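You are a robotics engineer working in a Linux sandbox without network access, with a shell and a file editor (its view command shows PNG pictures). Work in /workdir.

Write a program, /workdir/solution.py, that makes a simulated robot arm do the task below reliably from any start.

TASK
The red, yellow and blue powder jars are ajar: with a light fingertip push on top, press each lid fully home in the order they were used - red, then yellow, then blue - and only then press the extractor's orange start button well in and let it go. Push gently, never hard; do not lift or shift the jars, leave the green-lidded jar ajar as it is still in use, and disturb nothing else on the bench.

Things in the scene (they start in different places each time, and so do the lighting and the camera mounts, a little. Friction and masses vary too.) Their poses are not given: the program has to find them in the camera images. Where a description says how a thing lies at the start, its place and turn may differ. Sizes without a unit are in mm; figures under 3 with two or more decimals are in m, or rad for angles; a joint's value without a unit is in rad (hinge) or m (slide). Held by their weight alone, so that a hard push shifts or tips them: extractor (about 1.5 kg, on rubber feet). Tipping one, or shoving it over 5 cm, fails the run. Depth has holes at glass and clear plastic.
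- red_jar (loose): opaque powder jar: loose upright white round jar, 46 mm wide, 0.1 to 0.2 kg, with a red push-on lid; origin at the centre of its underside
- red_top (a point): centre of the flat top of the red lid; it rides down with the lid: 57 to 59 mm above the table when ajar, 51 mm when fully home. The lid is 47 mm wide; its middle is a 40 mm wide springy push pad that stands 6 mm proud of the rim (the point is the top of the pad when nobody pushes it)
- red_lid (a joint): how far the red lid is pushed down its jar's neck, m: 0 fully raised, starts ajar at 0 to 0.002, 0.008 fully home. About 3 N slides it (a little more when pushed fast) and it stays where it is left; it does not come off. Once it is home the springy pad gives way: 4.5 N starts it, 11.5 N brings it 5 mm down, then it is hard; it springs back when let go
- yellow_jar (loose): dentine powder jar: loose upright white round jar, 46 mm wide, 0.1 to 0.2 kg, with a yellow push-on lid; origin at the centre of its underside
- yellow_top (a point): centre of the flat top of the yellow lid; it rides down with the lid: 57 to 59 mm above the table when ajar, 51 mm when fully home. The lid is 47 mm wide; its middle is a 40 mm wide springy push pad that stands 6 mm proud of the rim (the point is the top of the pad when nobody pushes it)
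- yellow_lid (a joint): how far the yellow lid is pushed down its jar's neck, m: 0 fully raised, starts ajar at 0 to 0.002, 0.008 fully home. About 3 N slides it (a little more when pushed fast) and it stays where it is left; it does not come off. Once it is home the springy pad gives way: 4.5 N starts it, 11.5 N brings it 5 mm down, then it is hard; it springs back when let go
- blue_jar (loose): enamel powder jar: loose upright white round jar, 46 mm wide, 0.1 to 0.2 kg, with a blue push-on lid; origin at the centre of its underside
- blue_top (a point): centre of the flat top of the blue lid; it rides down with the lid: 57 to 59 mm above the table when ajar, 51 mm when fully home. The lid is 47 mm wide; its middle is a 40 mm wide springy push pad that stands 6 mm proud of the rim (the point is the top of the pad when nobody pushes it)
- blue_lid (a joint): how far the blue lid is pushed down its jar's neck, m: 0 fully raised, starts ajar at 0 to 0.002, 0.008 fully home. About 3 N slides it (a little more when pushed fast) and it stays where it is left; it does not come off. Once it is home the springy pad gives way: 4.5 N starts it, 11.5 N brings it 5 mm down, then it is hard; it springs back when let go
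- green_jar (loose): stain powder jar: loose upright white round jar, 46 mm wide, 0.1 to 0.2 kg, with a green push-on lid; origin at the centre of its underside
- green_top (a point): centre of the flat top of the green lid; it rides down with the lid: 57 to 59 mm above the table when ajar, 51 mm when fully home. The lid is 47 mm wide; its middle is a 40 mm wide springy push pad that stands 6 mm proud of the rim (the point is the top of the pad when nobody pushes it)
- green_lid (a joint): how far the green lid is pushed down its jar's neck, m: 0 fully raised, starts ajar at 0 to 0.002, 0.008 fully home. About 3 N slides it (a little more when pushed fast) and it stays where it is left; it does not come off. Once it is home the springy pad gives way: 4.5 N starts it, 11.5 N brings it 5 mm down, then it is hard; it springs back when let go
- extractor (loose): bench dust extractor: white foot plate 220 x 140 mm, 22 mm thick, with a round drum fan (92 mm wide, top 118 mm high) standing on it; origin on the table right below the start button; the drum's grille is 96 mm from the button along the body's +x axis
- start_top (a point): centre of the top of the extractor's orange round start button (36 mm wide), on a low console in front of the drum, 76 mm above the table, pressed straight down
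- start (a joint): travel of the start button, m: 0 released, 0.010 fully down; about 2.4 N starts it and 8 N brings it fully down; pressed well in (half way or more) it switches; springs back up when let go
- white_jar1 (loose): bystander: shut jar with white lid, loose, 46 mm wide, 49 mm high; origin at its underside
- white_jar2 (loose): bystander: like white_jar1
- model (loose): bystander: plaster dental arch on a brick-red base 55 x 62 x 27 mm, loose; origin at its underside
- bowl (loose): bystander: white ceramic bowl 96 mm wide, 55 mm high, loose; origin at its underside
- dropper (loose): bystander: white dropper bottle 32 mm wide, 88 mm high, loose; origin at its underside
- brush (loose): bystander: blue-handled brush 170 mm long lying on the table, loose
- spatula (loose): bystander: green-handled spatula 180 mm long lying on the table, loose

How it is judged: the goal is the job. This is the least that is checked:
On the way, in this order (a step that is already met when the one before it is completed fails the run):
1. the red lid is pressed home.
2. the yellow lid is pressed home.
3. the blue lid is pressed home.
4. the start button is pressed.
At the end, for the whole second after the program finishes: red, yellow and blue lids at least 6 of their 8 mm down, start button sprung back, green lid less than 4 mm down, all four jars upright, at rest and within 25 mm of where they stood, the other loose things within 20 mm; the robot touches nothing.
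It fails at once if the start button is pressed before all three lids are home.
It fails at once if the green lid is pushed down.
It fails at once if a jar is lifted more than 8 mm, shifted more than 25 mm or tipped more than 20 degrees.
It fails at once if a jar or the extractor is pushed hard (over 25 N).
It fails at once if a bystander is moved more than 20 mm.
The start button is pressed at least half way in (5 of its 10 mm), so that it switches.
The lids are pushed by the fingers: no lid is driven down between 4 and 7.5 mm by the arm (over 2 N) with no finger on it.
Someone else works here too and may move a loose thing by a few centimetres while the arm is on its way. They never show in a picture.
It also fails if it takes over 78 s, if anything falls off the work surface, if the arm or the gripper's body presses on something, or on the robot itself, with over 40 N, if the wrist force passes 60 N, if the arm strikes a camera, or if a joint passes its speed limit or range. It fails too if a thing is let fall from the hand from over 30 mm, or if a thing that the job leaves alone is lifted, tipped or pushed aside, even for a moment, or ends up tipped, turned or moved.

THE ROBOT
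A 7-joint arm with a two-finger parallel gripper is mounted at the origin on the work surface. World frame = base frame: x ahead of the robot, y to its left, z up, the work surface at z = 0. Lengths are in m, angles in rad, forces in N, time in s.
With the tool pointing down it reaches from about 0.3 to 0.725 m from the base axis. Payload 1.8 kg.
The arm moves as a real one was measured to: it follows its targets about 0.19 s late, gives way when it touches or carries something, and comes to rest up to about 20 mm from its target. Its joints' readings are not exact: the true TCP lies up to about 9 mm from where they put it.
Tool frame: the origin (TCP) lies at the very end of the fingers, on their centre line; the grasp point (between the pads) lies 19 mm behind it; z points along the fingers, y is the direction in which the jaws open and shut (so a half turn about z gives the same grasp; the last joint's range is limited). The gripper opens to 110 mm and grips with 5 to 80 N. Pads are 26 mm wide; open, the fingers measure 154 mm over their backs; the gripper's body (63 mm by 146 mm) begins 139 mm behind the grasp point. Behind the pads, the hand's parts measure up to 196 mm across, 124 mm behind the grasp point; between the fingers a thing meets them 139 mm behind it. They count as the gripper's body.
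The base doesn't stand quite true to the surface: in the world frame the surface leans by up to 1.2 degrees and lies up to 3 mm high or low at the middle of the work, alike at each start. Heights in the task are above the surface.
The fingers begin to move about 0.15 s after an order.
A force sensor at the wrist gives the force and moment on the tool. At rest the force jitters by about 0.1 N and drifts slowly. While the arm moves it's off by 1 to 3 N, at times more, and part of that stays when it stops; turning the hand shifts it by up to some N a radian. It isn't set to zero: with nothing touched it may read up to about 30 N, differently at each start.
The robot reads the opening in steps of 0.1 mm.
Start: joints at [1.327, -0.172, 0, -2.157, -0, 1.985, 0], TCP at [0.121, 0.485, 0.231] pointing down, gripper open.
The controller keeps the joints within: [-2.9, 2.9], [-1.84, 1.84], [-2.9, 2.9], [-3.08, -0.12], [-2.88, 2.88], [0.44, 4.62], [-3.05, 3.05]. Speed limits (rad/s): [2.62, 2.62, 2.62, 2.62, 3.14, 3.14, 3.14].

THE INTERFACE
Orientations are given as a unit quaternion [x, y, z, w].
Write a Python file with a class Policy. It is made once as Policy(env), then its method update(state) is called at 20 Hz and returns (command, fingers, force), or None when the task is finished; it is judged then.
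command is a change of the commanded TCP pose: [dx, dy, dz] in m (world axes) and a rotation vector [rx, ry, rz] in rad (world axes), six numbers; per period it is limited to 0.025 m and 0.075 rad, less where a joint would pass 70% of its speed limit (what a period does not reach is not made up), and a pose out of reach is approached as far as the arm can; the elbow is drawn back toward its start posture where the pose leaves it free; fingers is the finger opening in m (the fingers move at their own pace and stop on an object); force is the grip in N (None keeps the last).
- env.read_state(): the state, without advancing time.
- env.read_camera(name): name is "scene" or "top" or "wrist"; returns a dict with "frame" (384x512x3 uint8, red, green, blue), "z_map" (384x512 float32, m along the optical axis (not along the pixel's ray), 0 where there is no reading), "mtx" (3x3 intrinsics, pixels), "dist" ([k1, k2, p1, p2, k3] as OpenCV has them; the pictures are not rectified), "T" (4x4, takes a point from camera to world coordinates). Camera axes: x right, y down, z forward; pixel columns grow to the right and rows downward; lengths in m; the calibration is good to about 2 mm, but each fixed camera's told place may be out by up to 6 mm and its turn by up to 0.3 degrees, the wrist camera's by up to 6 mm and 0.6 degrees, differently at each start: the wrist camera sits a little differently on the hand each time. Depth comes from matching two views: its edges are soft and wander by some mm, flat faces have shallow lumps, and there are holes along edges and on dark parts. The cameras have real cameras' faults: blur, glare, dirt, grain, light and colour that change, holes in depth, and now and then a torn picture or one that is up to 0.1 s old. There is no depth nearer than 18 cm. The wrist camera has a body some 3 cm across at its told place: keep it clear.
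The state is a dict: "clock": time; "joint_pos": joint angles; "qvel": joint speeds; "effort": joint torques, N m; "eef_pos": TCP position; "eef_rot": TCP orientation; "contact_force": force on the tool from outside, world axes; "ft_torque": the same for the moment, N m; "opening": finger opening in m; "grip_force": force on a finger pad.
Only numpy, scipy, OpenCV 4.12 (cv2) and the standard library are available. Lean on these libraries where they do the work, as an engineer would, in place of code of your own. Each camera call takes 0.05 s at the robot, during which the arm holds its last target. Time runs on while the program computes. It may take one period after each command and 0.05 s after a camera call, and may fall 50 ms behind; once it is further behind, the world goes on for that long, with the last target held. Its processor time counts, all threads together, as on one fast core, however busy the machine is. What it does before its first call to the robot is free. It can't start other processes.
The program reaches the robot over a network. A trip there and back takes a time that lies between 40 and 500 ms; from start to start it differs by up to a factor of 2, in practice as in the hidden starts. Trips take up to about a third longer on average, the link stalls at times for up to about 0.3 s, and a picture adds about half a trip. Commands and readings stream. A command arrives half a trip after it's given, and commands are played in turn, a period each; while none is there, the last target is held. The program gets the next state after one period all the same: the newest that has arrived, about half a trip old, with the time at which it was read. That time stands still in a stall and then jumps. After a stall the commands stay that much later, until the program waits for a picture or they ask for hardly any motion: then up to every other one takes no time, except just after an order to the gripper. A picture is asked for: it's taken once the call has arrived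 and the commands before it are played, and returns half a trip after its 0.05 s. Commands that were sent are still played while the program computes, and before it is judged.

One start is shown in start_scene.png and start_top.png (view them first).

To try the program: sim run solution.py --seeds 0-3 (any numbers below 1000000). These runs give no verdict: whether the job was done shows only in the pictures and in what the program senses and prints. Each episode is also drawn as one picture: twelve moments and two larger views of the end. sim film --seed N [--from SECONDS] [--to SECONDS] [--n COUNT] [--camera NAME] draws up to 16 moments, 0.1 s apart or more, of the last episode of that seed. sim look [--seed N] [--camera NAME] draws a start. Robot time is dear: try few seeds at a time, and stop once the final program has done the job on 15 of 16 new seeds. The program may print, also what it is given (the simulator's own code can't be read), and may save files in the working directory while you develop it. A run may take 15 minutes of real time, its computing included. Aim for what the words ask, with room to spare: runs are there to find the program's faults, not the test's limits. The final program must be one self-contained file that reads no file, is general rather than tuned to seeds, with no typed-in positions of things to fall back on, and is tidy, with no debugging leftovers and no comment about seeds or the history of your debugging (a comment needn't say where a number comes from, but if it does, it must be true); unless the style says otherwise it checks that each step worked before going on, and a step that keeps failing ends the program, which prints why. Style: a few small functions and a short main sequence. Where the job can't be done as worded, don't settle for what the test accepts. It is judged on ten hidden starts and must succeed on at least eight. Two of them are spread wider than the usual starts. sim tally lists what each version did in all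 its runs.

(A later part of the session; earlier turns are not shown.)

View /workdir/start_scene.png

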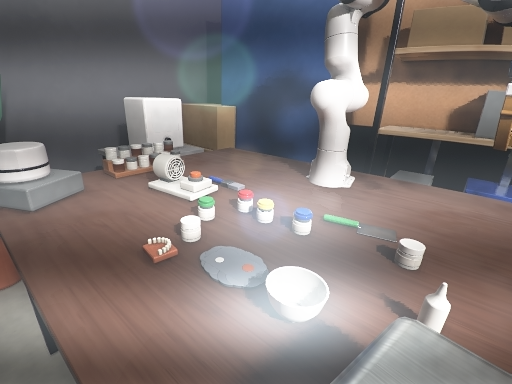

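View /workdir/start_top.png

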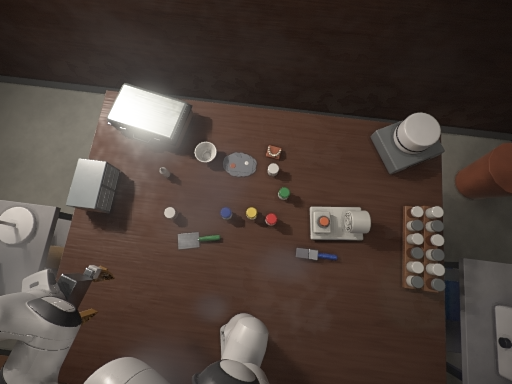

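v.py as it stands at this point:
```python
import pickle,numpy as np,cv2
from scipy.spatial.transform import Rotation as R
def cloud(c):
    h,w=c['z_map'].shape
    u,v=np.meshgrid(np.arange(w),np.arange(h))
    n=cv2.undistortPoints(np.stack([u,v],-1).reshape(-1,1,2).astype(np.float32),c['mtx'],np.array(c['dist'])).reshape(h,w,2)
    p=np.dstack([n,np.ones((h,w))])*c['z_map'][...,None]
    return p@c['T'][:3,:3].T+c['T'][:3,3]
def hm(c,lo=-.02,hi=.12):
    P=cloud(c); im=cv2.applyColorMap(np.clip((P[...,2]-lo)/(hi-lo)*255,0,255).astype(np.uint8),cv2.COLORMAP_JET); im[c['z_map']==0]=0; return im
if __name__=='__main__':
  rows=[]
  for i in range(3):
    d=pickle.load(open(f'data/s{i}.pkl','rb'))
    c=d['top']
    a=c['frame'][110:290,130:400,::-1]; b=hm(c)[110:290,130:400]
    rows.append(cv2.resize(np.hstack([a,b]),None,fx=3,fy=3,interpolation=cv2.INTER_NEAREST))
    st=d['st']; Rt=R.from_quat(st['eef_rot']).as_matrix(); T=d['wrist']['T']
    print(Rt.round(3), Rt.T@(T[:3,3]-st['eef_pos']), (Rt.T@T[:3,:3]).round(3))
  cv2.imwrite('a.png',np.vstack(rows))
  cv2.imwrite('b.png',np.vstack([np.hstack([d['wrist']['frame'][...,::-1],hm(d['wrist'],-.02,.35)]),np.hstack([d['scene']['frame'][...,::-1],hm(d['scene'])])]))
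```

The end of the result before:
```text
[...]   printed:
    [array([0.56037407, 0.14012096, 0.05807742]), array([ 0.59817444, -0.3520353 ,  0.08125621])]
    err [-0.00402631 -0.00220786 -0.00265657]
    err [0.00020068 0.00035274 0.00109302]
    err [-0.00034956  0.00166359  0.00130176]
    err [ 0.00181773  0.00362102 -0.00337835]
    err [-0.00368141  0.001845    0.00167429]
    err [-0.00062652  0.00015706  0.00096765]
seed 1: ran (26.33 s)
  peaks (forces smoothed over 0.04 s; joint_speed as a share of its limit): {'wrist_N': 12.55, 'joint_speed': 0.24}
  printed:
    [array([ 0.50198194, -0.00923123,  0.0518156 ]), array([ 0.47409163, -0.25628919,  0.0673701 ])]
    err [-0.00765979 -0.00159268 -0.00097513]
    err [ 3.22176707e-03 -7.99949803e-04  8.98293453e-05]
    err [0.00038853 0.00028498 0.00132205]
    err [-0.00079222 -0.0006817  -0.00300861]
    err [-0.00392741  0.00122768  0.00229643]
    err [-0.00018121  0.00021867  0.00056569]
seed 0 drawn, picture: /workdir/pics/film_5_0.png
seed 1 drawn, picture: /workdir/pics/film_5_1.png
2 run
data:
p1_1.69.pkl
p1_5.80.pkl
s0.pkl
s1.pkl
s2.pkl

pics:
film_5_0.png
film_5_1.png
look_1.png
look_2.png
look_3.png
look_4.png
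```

```bash
cd /workdir; cat > v2.py <<'E'
from v import *
import glob
for j,f in enumerate(sorted(glob.glob('data/p1_*'))):
    log,pics=pickle.load(open(f,'rb'))
    ims=[p[1]['frame'][...,::-1] for p in pics[2:]]; hs=[hm(p[1],-.01,.14) for p in pics[2:]]
    cv2.imwrite(f'w{j}.png',np.vstack([np.hstack(ims[:4]),np.hstack(hs[:4]),np.hstack(ims[4:]),np.hstack(hs[4:])]))
    print(f)
    for i,(st,cmd) in enumerate(log):
        if (i<150 and i%6==0) or (150<=i<330 and i%2==0 and j==0):
            rv=(R.from_quat(st['eef_rot'])*R.from_quat([1,0,0,0]).inv()).as_rotvec()
            print(i,round(st['clock'],2),(cmd*1000).round(1),((st['eef_pos']-cmd)*1000).round(1),round(st['eef_pos'][2]*1000,1),(st['contact_force']-log[0][0]['contact_force']).round(1),np.degrees(rv).round(1),round(st['opening'],4))
E
python3 v2.py
```

View /workdir/w0.png

View /workdir/w1.png

```text
data/p1_1.69.pkl
0 0.0 [120.6 484.6 229.9] [-0.  0.  0.] 229.9 [0. 0. 0.] [-0.1  0.1 76. ] 0.1105
6 0.6 [125.6 478.1 229. ] [-5.   6.5  0.9] 229.9 [-0.  -0.1  0.1] [-0.1  0.1 76. ] 0.0963
12 0.91 [147.8 449.3 225. ] [-24.4  32.4   2.5] 227.5 [-0.6  1.3 -0.4] [-0.2  0.4 75.6] 0.0017
18 1.21 [191.4 392.8 217.2] [-46.9  65.3   3.8] 221.0 [-0.4  1.1 -1.5] [-0.5  1.3 71.5] 0.0005
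24 1.47 [252.8 313.4 206.3] [-72.3  99.2  10.6] 216.8 [-0.2  2.1 -1.5] [-0.7  1.9 64.6] 0.0005
30 1.8 [323.2 222.3 193.7] [-76.2 104.4  13.7] 207.4 [-2.9  1.8  2.5] [-0.7  1.9 51.9] 0.0005
36 2.1 [391.7 133.5 181.5] [-76.8 101.1  14. ] 195.5 [-1.9  0.  -0.4] [-0.3  1.6 38.1] 0.0005
42 2.41 [447.9  60.8 171.5] [-69.6  81.8  12.6] 184.0 [-2.1 -2.3  1.2] [ 0.6  0.7 23.5] 0.0005
48 2.7 [484.5  13.4 164.9] [-54.9  55.6   8.9] 173.9 [-2.9 -2.4  1.5] [ 0.3  0.1 12. ] 0.0005
54 3.0 [500.   -6.7 162.2] [-30.7  23.7   3.7] 165.9 [-4.6 -0.9 -0.3] [-0.4  0.2  4.2] 0.0005
60 3.31 [502.   -9.2 161.8] [-12.3   1.   -1.1] 160.7 [-3.8  0.4 -0.4] [-0.7  0.6  0.3] 0.0005
66 3.6 [502.   -9.2 161.8] [-7.8 -2.2 -1.7] 160.1 [-3.6  0.4 -0.6] [-0.7  0.6 -0.5] 0.0005
72 3.91 [502.   -9.2 161.8] [-7.6 -1.3 -1. ] 160.8 [-4.1  0.5  0. ] [-0.7  0.5 -0.5] 0.0005
78 4.2 [502.   -9.2 161.8] [-7.6 -1.6 -0.9] 160.9 [-3.9  0.3 -0.2] [-0.7  0.6 -0.5] 0.0005
84 4.7 [502.8  -9.1 156.7] [-8.5 -2.   4. ] 160.8 [-4.1  0.2 -0.2] [-0.8  0.6 -0.5] 0.0005
90 4.99 [506.5  -8.3 132.7] [-11.6  -2.4  25.7] 158.5 [-4.4 -0.2  0.9] [-0.8  0.6 -0.5] 0.0005
96 5.29 [509.4  -7.7 114.1] [-8.2 -2.4 25.5] 139.6 [-4.4 -0.6  0.1] [-0.8  0.6 -0.5] 0.0005
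102 5.59 [509.6  -7.6 112.8] [-5.4 -2.1  2.5] 115.3 [-3.5  0.8 -0.7] [-1.   0.9 -0.5] 0.0005
108 5.9 [509.6  -7.6 112.8] [-4.5 -2.4 -0.9] 111.9 [-3.9  0.3  0.1] [-1.   1.  -0.5] 0.0005
114 6.19 [509.6  -7.6 112.8] [-4.4 -2.4 -0.9] 111.9 [-3.9  0.2  0.1] [-1.   1.  -0.5] 0.0005
120 6.68 [509.3  -7.6 109.7] [-4.1 -2.5  2.2] 111.9 [-4.   0.2  0. ] [-0.9  0.9 -0.5] 0.0005
126 6.98 [507.7  -7.2  94.9] [-2.2 -2.6 16.3] 111.2 [-3.8  0.2  0.3] [-0.9  0.8 -0.5] 0.0005
132 7.28 [506.5  -6.9  83.5] [-2.6 -2.4 15.3] 98.8 [-3.6 -0.8 -0.4] [-0.9  0.8 -0.5] 0.0005
138 7.58 [506.4  -6.8  82.7] [-4.3 -2.1  1.9] 84.6 [-4.1  0.2 -0.1] [-0.9  0.9 -0.5] 0.0005
144 7.88 [506.4  -6.8  82.7] [-4.1 -2.2  0.4] 83.1 [-3.5  0.2  0.1] [-0.9  0.9 -0.5] 0.0005
150 8.18 [506.4  -6.8  82.7] [-4.  -2.1  0.4] 83.1 [-3.3  0.2  0.2] [-0.9  0.9 -0.5] 0.0005
152 8.28 [506.4  -6.8  82.2] [-4.  -2.1  0.9] 83.1 [-3.8  0.2  0.2] [-0.9  0.9 -0.5] 0.0005
154 8.56 [506.4  -6.8  81.2] [-4.  -2.1  1.9] 83.1 [-3.7 -0.1  0.2] [-0.9  0.9 -0.5] 0.0005
156 8.67 [506.4  -6.8  80.2] [-4.  -2.1  2.9] 83.1 [-3.9  0.3  0.3] [-0.9  0.9 -0.5] 0.0005
158 8.75 [506.4  -6.8  79.2] [-3.9 -2.1  3.9] 83.1 [-3.5  0.1  0.4] [-0.9  0.9 -0.5] 0.0005
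160 8.87 [506.4  -6.8  78.2] [-3.8 -2.   4.7] 82.9 [-3.9  0.1  0.6] [-0.9  0.8 -0.5] 0.0005
162 8.95 [506.4  -6.8  77.2] [-3.9 -2.   5.3] 82.5 [-3.9  0.3  0.1] [-0.9  0.8 -0.5] 0.0005
164 9.06 [506.4  -6.8  76.2] [-4.  -2.   5.3] 81.5 [-3.5  0.  -0.1] [-0.9  0.8 -0.5] 0.0005
166 9.17 [506.4  -6.8  75.2] [-4.1 -2.   5.1] 80.3 [-3.9 -0.1  0.2] [-0.9  0.8 -0.5] 0.0005
168 9.27 [506.4  -6.8  74.2] [-4.1 -2.   5. ] 79.2 [-3.6  0.5  0.1] [-0.9  0.8 -0.5] 0.0005
170 9.36 [506.4  -6.8  73.2] [-4.1 -2.1  5.1] 78.3 [-3.9  0.   0.2] [-0.9  0.8 -0.5] 0.0005
172 9.46 [506.4  -6.8  72.2] [-4.  -2.1  5. ] 77.2 [-3.8  0.4 -0.3] [-0.9  0.8 -0.5] 0.0005
174 9.56 [506.4  -6.8  71.2] [-4.  -2.1  5. ] 76.2 [-3.5  0.5  0.5] [-0.9  0.8 -0.5] 0.0005
176 9.67 [506.4  -6.8  70.2] [-4.  -2.1  5. ] 75.2 [-3.5  0.2  0.2] [-0.9  0.8 -0.5] 0.0005
178 9.76 [506.4  -6.8  69.2] [-4.  -2.1  5.1] 74.3 [-3.8  0.2  0.6] [-0.9  0.8 -0.5] 0.0005
180 9.86 [506.4  -6.8  68.2] [-4.  -2.1  5.1] 73.3 [-3.8  0.2  0.4] [-0.9  0.8 -0.5] 0.0005
182 9.97 [506.4  -6.8  67.2] [-4.  -2.1  5. ] 72.2 [-4.1  0.1 -0.3] [-0.9  0.8 -0.5] 0.0005
184 10.06 [506.4  -6.8  66.2] [-4.  -2.1  5.1] 71.3 [-3.6  0.3  0.3] [-0.9  0.8 -0.5] 0.0005
186 10.17 [506.4  -6.8  65.2] [-4.  -2.1  5. ] 70.2 [-3.8  0.3  0.8] [-0.9  0.8 -0.5] 0.0005
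188 10.27 [506.4  -6.8  64.2] [-4.  -2.1  5. ] 69.2 [-3.3 -0.   0.4] [-0.9  0.8 -0.5] 0.0005
190 10.37 [506.4  -6.8  63.2] [-4.  -2.1  5. ] 68.2 [-3.7  0.   0.3] [-0.9  0.8 -0.5] 0.0005
192 10.47 [506.4  -6.8  62.2] [-4.  -2.1  5. ] 67.2 [-3.6  0.1  0.2] [-0.9  0.8 -0.5] 0.0005
194 10.55 [506.4  -6.8  61.2] [-4.  -2.1  5.2] 66.4 [-3.6  0.1  0. ] [-0.9  0.8 -0.5] 0.0005
196 10.67 [506.4  -6.8  60.2] [-3.9 -2.1  5. ] 65.2 [-3.9  0.3  0.3] [-0.9  0.8 -0.5] 0.0005
198 10.77 [506.4  -6.8  59.2] [-3.9 -2.1  5. ] 64.2 [-3.8  0.2 -0.1] [-0.9  0.8 -0.5] 0.0005
200 10.87 [506.4  -6.8  58.2] [-3.9 -2.1  5. ] 63.2 [-4.1  0.4  0.2] [-0.9  0.8 -0.5] 0.0005
202 10.97 [506.4  -6.8  57.2] [-3.9 -2.1  5. ] 62.2 [-3.7  0.4  0.5] [-0.9  0.8 -0.5] 0.0005
204 11.07 [506.4  -6.8  56.2] [-3.8 -2.   5.2] 61.4 [-4.3  0.4  2.7] [-0.9  0.8 -0.5] 0.0005
206 11.16 [506.4  -6.8  55.2] [-3.8 -2.   6.2] 61.4 [-4.4  0.3  2.3] [-0.9  0.8 -0.5] 0.0005
208 11.27 [506.4  -6.8  54.2] [-3.8 -2.   7.2] 61.4 [-4.4  0.3  2.5] [-0.9  0.8 -0.5] 0.0005
210 11.37 [506.4  -6.8  53.2] [-3.8 -2.   8.2] 61.4 [-4.4  0.3  3.1] [-0.9  0.8 -0.5] 0.0005
212 11.46 [506.4  -6.8  52.2] [-3.8 -2.   9. ] 61.2 [-4.4  0.2  3. ] [-0.9  0.8 -0.5] 0.0005
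214 11.56 [506.4  -6.8  51.2] [-3.8 -2.   9.5] 60.7 [-4.5  0.1  3.2] [-0.9  0.8 -0.5] 0.0005
216 11.66 [506.4  -6.8  50.2] [-3.8 -2.   9.8] 60.0 [-4.6 -0.2  3.2] [-0.9  0.7 -0.5] 0.0005
218 11.77 [506.4  -6.8  49.2] [-3.9 -2.   9.9] 59.1 [-4.5  0.2  3.4] [-0.9  0.7 -0.5] 0.0005
220 11.85 [506.4  -6.8  48.2] [-3.9 -2.  10.1] 58.3 [-4.9 -0.1  3.7] [-0.9  0.7 -0.5] 0.0005
222 11.97 [506.4  -6.8  47.2] [-3.9 -2.   9.9] 57.1 [-4.2 -0.4  3.3] [-0.8  0.7 -0.5] 0.0005
224 12.07 [506.4  -6.8  46.2] [-3.9 -2.   9.8] 56.0 [-4.4 -0.   3.1] [-0.8  0.7 -0.5] 0.0005
226 12.17 [506.4  -6.8  45.2] [-3.9 -2.   9.8] 55.0 [-4.7  0.3  3. ] [-0.8  0.7 -0.5] 0.0005
228 12.27 [506.4  -6.8  44.2] [-3.9 -2.   9.8] 54.0 [-4.6  0.4  3. ] [-0.8  0.7 -0.5] 0.0005
230 12.36 [506.4  -6.8  43.2] [-3.9 -2.  10.1] 53.3 [-5.   0.3  4.9] [-0.8  0.7 -0.5] 0.0005
232 12.46 [506.4  -6.8  42.2] [-3.9 -2.  11.1] 53.3 [-5.4  0.   5.1] [-0.8  0.7 -0.5] 0.0005
234 12.56 [506.4  -6.8  41.2] [-3.9 -2.  11.9] 53.1 [-5.1  0.1  5.3] [-0.8  0.7 -0.5] 0.0005
236 12.67 [506.4  -6.8  40.2] [-3.9 -2.  12.6] 52.8 [-5.4  0.2  6.1] [-0.8  0.7 -0.5] 0.0005
238 12.76 [506.4  -6.8  39.2] [-3.9 -2.  13.2] 52.4 [-5.8  0.3  6.5] [-0.8  0.7 -0.5] 0.0005
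240 12.87 [506.4  -6.8  38.2] [-3.8 -2.  13.8] 52.0 [-5.6  0.2  6.5] [-0.8  0.6 -0.5] 0.0005
242 12.97 [506.4  -6.8  37.2] [-3.8 -2.  14.5] 51.7 [-5.7  0.3  7.2] [-0.8  0.6 -0.5] 0.0005
244 13.06 [506.4  -6.8  36.2] [-3.8 -2.  15.1] 51.4 [-6.1  0.1  7.5] [-0.8  0.6 -0.5] 0.0005
246 13.17 [506.4  -6.8  35.2] [-3.8 -2.  15.8] 51.0 [-6.1  0.5  8.2] [-0.8  0.6 -0.5] 0.0005
248 13.27 [506.4  -6.8  34.2] [-3.8 -2.  16.4] 50.6 [-5.9  0.5  8.3] [-0.8  0.6 -0.5] 0.0005
250 13.36 [506.4  -6.8  33.2] [-3.8 -2.  17.1] 50.3 [-6.1  0.1  8.8] [-0.8  0.6 -0.5] 0.0005
252 13.46 [506.4  -6.8  32.2] [-3.8 -2.  17.7] 49.9 [-6.2  0.1  9.3] [-0.8  0.6 -0.5] 0.0005
254 13.56 [506.4  -6.8  31.2] [-3.8 -2.  18.4] 49.6 [-6.4  0.2  9.9] [-0.8  0.5 -0.5] 0.0005
256 13.67 [506.4  -6.8  30.2] [-3.8 -2.  19. ] 49.2 [-6.2  0.2 10.1] [-0.8  0.5 -0.5] 0.0005
258 13.76 [506.4  -6.8  29.7] [-3.8 -2.  19.2] 48.9 [-6.9  0.2 11.1] [-0.8  0.5 -0.5] 0.0005
260 13.87 [506.4  -6.8  29.7] [-3.8 -2.  19.1] 48.8 [-6.8  0.4 11.3] [-0.8  0.5 -0.5] 0.0005
262 13.96 [506.4  -6.8  29.7] [-3.8 -2.  19.1] 48.8 [-7.4  0.3 11.9] [-0.8  0.5 -0.5] 0.0005
264 14.07 [506.4  -6.8  29.7] [-3.8 -2.  19. ] 48.7 [-7.3  0.2 12.3] [-0.8  0.5 -0.5] 0.0005
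266 14.17 [506.4  -6.8  29.7] [-3.8 -2.  19. ] 48.7 [-7.1  0.1 12.1] [-0.8  0.5 -0.5] 0.0005
268 14.26 [506.4  -6.8  29.7] [-3.8 -2.  19. ] 48.7 [-7.3  0.  12.1] [-0.8  0.5 -0.5] 0.0005
270 14.36 [506.4  -6.8  29.7] [-3.8 -2.  19. ] 48.7 [-7.4  0.3 12.2] [-0.8  0.5 -0.5] 0.0005
272 14.46 [506.4  -6.8  29.7] [-3.8 -2.  19. ] 48.7 [-7.3  0.3 11.9] [-0.8  0.5 -0.5] 0.0005
274 14.55 [506.4  -6.8  29.7] [-3.8 -2.  19. ] 48.7 [-7.3  0.3 12.1] [-0.8  0.5 -0.5] 0.0005
276 14.67 [506.4  -6.8  29.7] [-3.8 -2.  19. ] 48.7 [-7.2  0.2 12.2] [-0.8  0.5 -0.5] 0.0005
278 14.77 [506.4  -6.8  29.8] [-3.8 -2.  19. ] 48.7 [-7.2  0.3 12.2] [-0.8  0.5 -0.5] 0.0005
280 15.04 [506.4  -6.8  31.3] [-3.8 -2.  17.4] 48.7 [-7.1  0.3 12.2] [-0.8  0.5 -0.5] 0.0005
282 15.14 [506.4  -6.8  35.9] [-3.8 -2.  12.8] 48.7 [-7.2  0.2 12.1] [-0.8  0.5 -0.5] 0.0005
284 15.25 [506.4  -6.8  43.8] [-3.8 -2.   4.9] 48.7 [-7.3  0.4 12. ] [-0.8  0.5 -0.5] 0.0005
286 15.35 [506.4  -6.8  54.1] [-3.8 -2.  -5.4] 48.7 [-7.2  0.3 12.3] [-0.8  0.5 -0.5] 0.0005
288 15.45 [506.4  -6.8  65.3] [ -3.6  -1.9 -16.2] 49.1 [-6.8  0.1  9.9] [-0.8  0.5 -0.5] 0.0005
290 15.53 [506.4  -6.8  75.6] [ -2.7  -1.8 -25. ] 50.6 [-6.7  0.6  7.7] [-0.8  0.3 -0.5] 0.0005
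292 15.64 [506.4  -6.8  83.5] [ -0.1  -1.7 -28.9] 54.6 [-4.3 -0.  -0.1] [-0.8 -0.2 -0.5] 0.0005
294 15.74 [506.4  -6.8  88.1] [  1.8  -1.7 -29.8] 58.3 [-4.   1.1 -1. ] [-0.8 -0.4 -0.5] 0.0005
296 15.84 [506.4  -6.8  89.6] [  2.6  -1.7 -26.3] 63.3 [-4.1 -0.3 -0.7] [-0.8 -0.4 -0.5] 0.0005
298 15.94 [506.4  -6.8  89.7] [  3.4  -1.8 -19.4] 70.3 [-2.7 -0.2  0. ] [-0.8 -0.4 -0.5] 0.0005
300 16.05 [506.4  -6.8  89.7] [  4.2  -1.8 -11.8] 77.9 [-4.1 -0.1 -0.3] [-0.8 -0.6 -0.5] 0.0005
302 16.15 [506.4  -6.8  89.7] [ 4.4 -1.8 -7.2] 82.5 [-3.8  0.3  0.4] [-0.8 -0.7 -0.5] 0.0005
304 16.25 [506.4  -6.8  89.7] [ 4.2 -1.7 -5.5] 84.2 [-4.   0.3  0.1] [-0.8 -0.7 -0.5] 0.0005
306 16.33 [506.4  -6.8  89.7] [ 4.  -1.7 -5.4] 84.3 [-3.8  0.3 -0. ] [-0.8 -0.7 -0.5] 0.0005
308 16.45 [506.4  -6.8  89.7] [ 3.8 -1.7 -5.4] 84.3 [-3.8  0.2 -0.1] [-0.8 -0.7 -0.5] 0.0005
310 16.55 [506.4  -6.8  89.7] [ 3.8 -1.7 -5.4] 84.3 [-4.2  0.4 -0.1] [-0.8 -0.6 -0.5] 0.0005
312 16.64 [506.4  -6.8  89.8] [ 3.7 -1.7 -5.5] 84.3 [-3.6  0.2 -0.1] [-0.8 -0.6 -0.5] 0.0005
314 16.94 [506.4  -6.8  91.8] [ 3.7 -1.7 -7.6] 84.3 [-4.   0.2  0.1] [-0.8 -0.6 -0.5] 0.0005
316 17.05 [506.4  -6.8  98. ] [  3.7  -1.7 -13.7] 84.3 [-3.9  0.2  0.1] [-0.8 -0.6 -0.5] 0.0005
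318 17.15 [506.4  -6.8 108.5] [  3.6  -1.7 -24.3] 84.2 [-3.6  0.4 -0.1] [-0.8 -0.6 -0.5] 0.0005
320 17.24 [506.4  -6.8 122.3] [  3.2  -1.7 -37.7] 84.6 [-3.8  0.1 -1. ] [-0.8 -0.5 -0.5] 0.0005
322 17.34 [506.4  -6.8 137.2] [  2.9  -1.7 -49.7] 87.5 [-4.1 -0.5 -2.4] [-0.8 -0.4 -0.5] 0.0005
324 17.45 [506.4  -6.8 150.9] [  3.1  -1.8 -55.3] 95.6 [-3.9  0.4 -0. ] [-0.8 -0.2 -0.5] 0.0005
326 17.55 [506.4  -6.8 161.4] [  3.8  -1.8 -53.3] 108.1 [-3.1  1.2 -2.1] [-0.8 -0.2 -0.5] 0.0005
328 17.65 [506.4  -6.8 167.6] [  4.6  -1.9 -43.8] 123.8 [-4.5 -0.5 -0.3] [-0.8 -0.3 -0.6] 0.0005
data/p1_5.80.pkl
0 0.0 [120.6 484.6 229.9] [-0.  0.  0.] 229.9 [0. 0. 0.] [-0.1  0.1 76. ] 0.1105
6 0.65 [126.4 480.  229. ] [-5.8  4.6  0.8] 229.9 [-0.  -0.   0.1] [-0.1  0.1 76. ] 0.0935
12 0.96 [152.  460.  225.4] [-28.5  22.7   3.1] 228.5 [-1.2 -0.2  0.1] [-0.2  0.3 75.6] 0.0015
18 1.25 [202.3 420.6 218.4] [-56.9  47.5   4.1] 222.5 [-0.8  0.7 -0.2] [-0.4  1.1 71.9] 0.0005
24 1.56 [273.  365.2 208.4] [-77.9  63.8   8.3] 216.7 [-0.8  1.2  0.4] [-0.6  1.7 63.5] 0.0005
30 1.86 [354.2 301.6 197. ] [-88.6  71.6  11.1] 208.1 [ 3.3 -2.2 -0.6] [-0.4  1.6 51.7] 0.0005
36 2.16 [433.2 239.7 185.9] [-90.1  67.4  13.2] 199.2 [ 1.3 -1.1 -0.7] [ 0.1  1.1 37.9] 0.0005
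42 2.45 [498.  188.9 176.8] [-84.4  53.4  11.1] 187.9 [ 2.9 -1.2 -0.8] [ 0.5  0.6 24.7] 0.0005
48 2.76 [540.2 155.9 170.9] [-58.9  30.    7.3] 178.2 [ 5.5 -1.4 -1.8] [-0.4  0.2 13. ] 0.0005
54 3.05 [558.1 141.9 168.4] [-32.2  11.3   2.4] 170.7 [ 3.8 -5.3  1.2] [-0.6  0.2  5.4] 0.0005
60 3.35 [560.4 140.1 168.1] [-9.5 -4.  -1.8] 166.3 [ 3.8 -5.5  0.1] [-0.8 -0.   1.6] 0.0005
66 3.66 [560.4 140.1 168.1] [-4.1 -4.6 -2.4] 165.7 [ 3.4 -4.4 -0.5] [-0.7 -0.1  0.8] 0.0005
72 3.95 [560.4 140.1 168.1] [-4.  -3.  -2.4] 165.7 [ 3.6 -4.1 -0.2] [-0.6 -0.1  0.7] 0.0005
78 4.26 [560.4 140.1 168.1] [-4.  -2.5 -2.6] 165.5 [ 4.  -4.4  0. ] [-0.4 -0.   0.6] 0.0005
84 4.75 [560.8 140.3 163.2] [-4.4 -1.9  2.1] 165.3 [ 3.7 -4.5  0.2] [-0.2  0.   0.6] 0.0005
90 5.05 [562.8 141.4 140. ] [-7.2 -2.5 23.2] 163.2 [ 3.6 -4.5  0.3] [-0.2  0.2  0.6] 0.0005
96 5.35 [564.3 142.3 122. ] [-6.1 -3.3 21.9] 143.9 [ 4.  -4.1  1.1] [-0.5  0.6  0.6] 0.0005
102 5.65 [564.4 142.3 120.7] [-4.3 -3.3  0.8] 121.5 [ 3.2 -4.1 -0.2] [-0.8  0.8  0.6] 0.0005
108 5.95 [564.4 142.3 120.7] [-3.7 -2.7 -1.3] 119.4 [ 4.1 -4.3 -0. ] [-0.7  0.8  0.6] 0.0005
114 6.25 [564.4 142.3 120.7] [-3.8 -2.1 -1.5] 119.2 [ 3.6 -4.2 -0.1] [-0.6  0.9  0.5] 0.0005
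120 6.71 [564.4 142.3 117.5] [-3.9 -1.4  1.5] 119.0 [ 3.7 -4.2 -0.2] [-0.4  0.9  0.5] 0.0005
126 7.01 [564.3 142.1 102.3] [-3.5 -0.6 16.2] 118.5 [ 3.7 -4.4  0.5] [-0.3  0.8  0.5] 0.0005
132 7.31 [564.2 142.   90.5] [-4.  -0.8 15.5] 105.9 [ 4.  -4.1  0.1] [-0.3  0.7  0.5] 0.0005
138 7.61 [564.2 142.   89.6] [-4.4 -1.1  1.3] 91.0 [ 3.8 -4.1 -0.9] [-0.3  0.9  0.5] 0.0005
144 7.91 [564.2 142.   89.6] [-4.1 -0.7 -0.2] 89.4 [ 3.8 -4.  -0.1] [-0.2  0.9  0.4] 0.0005
```

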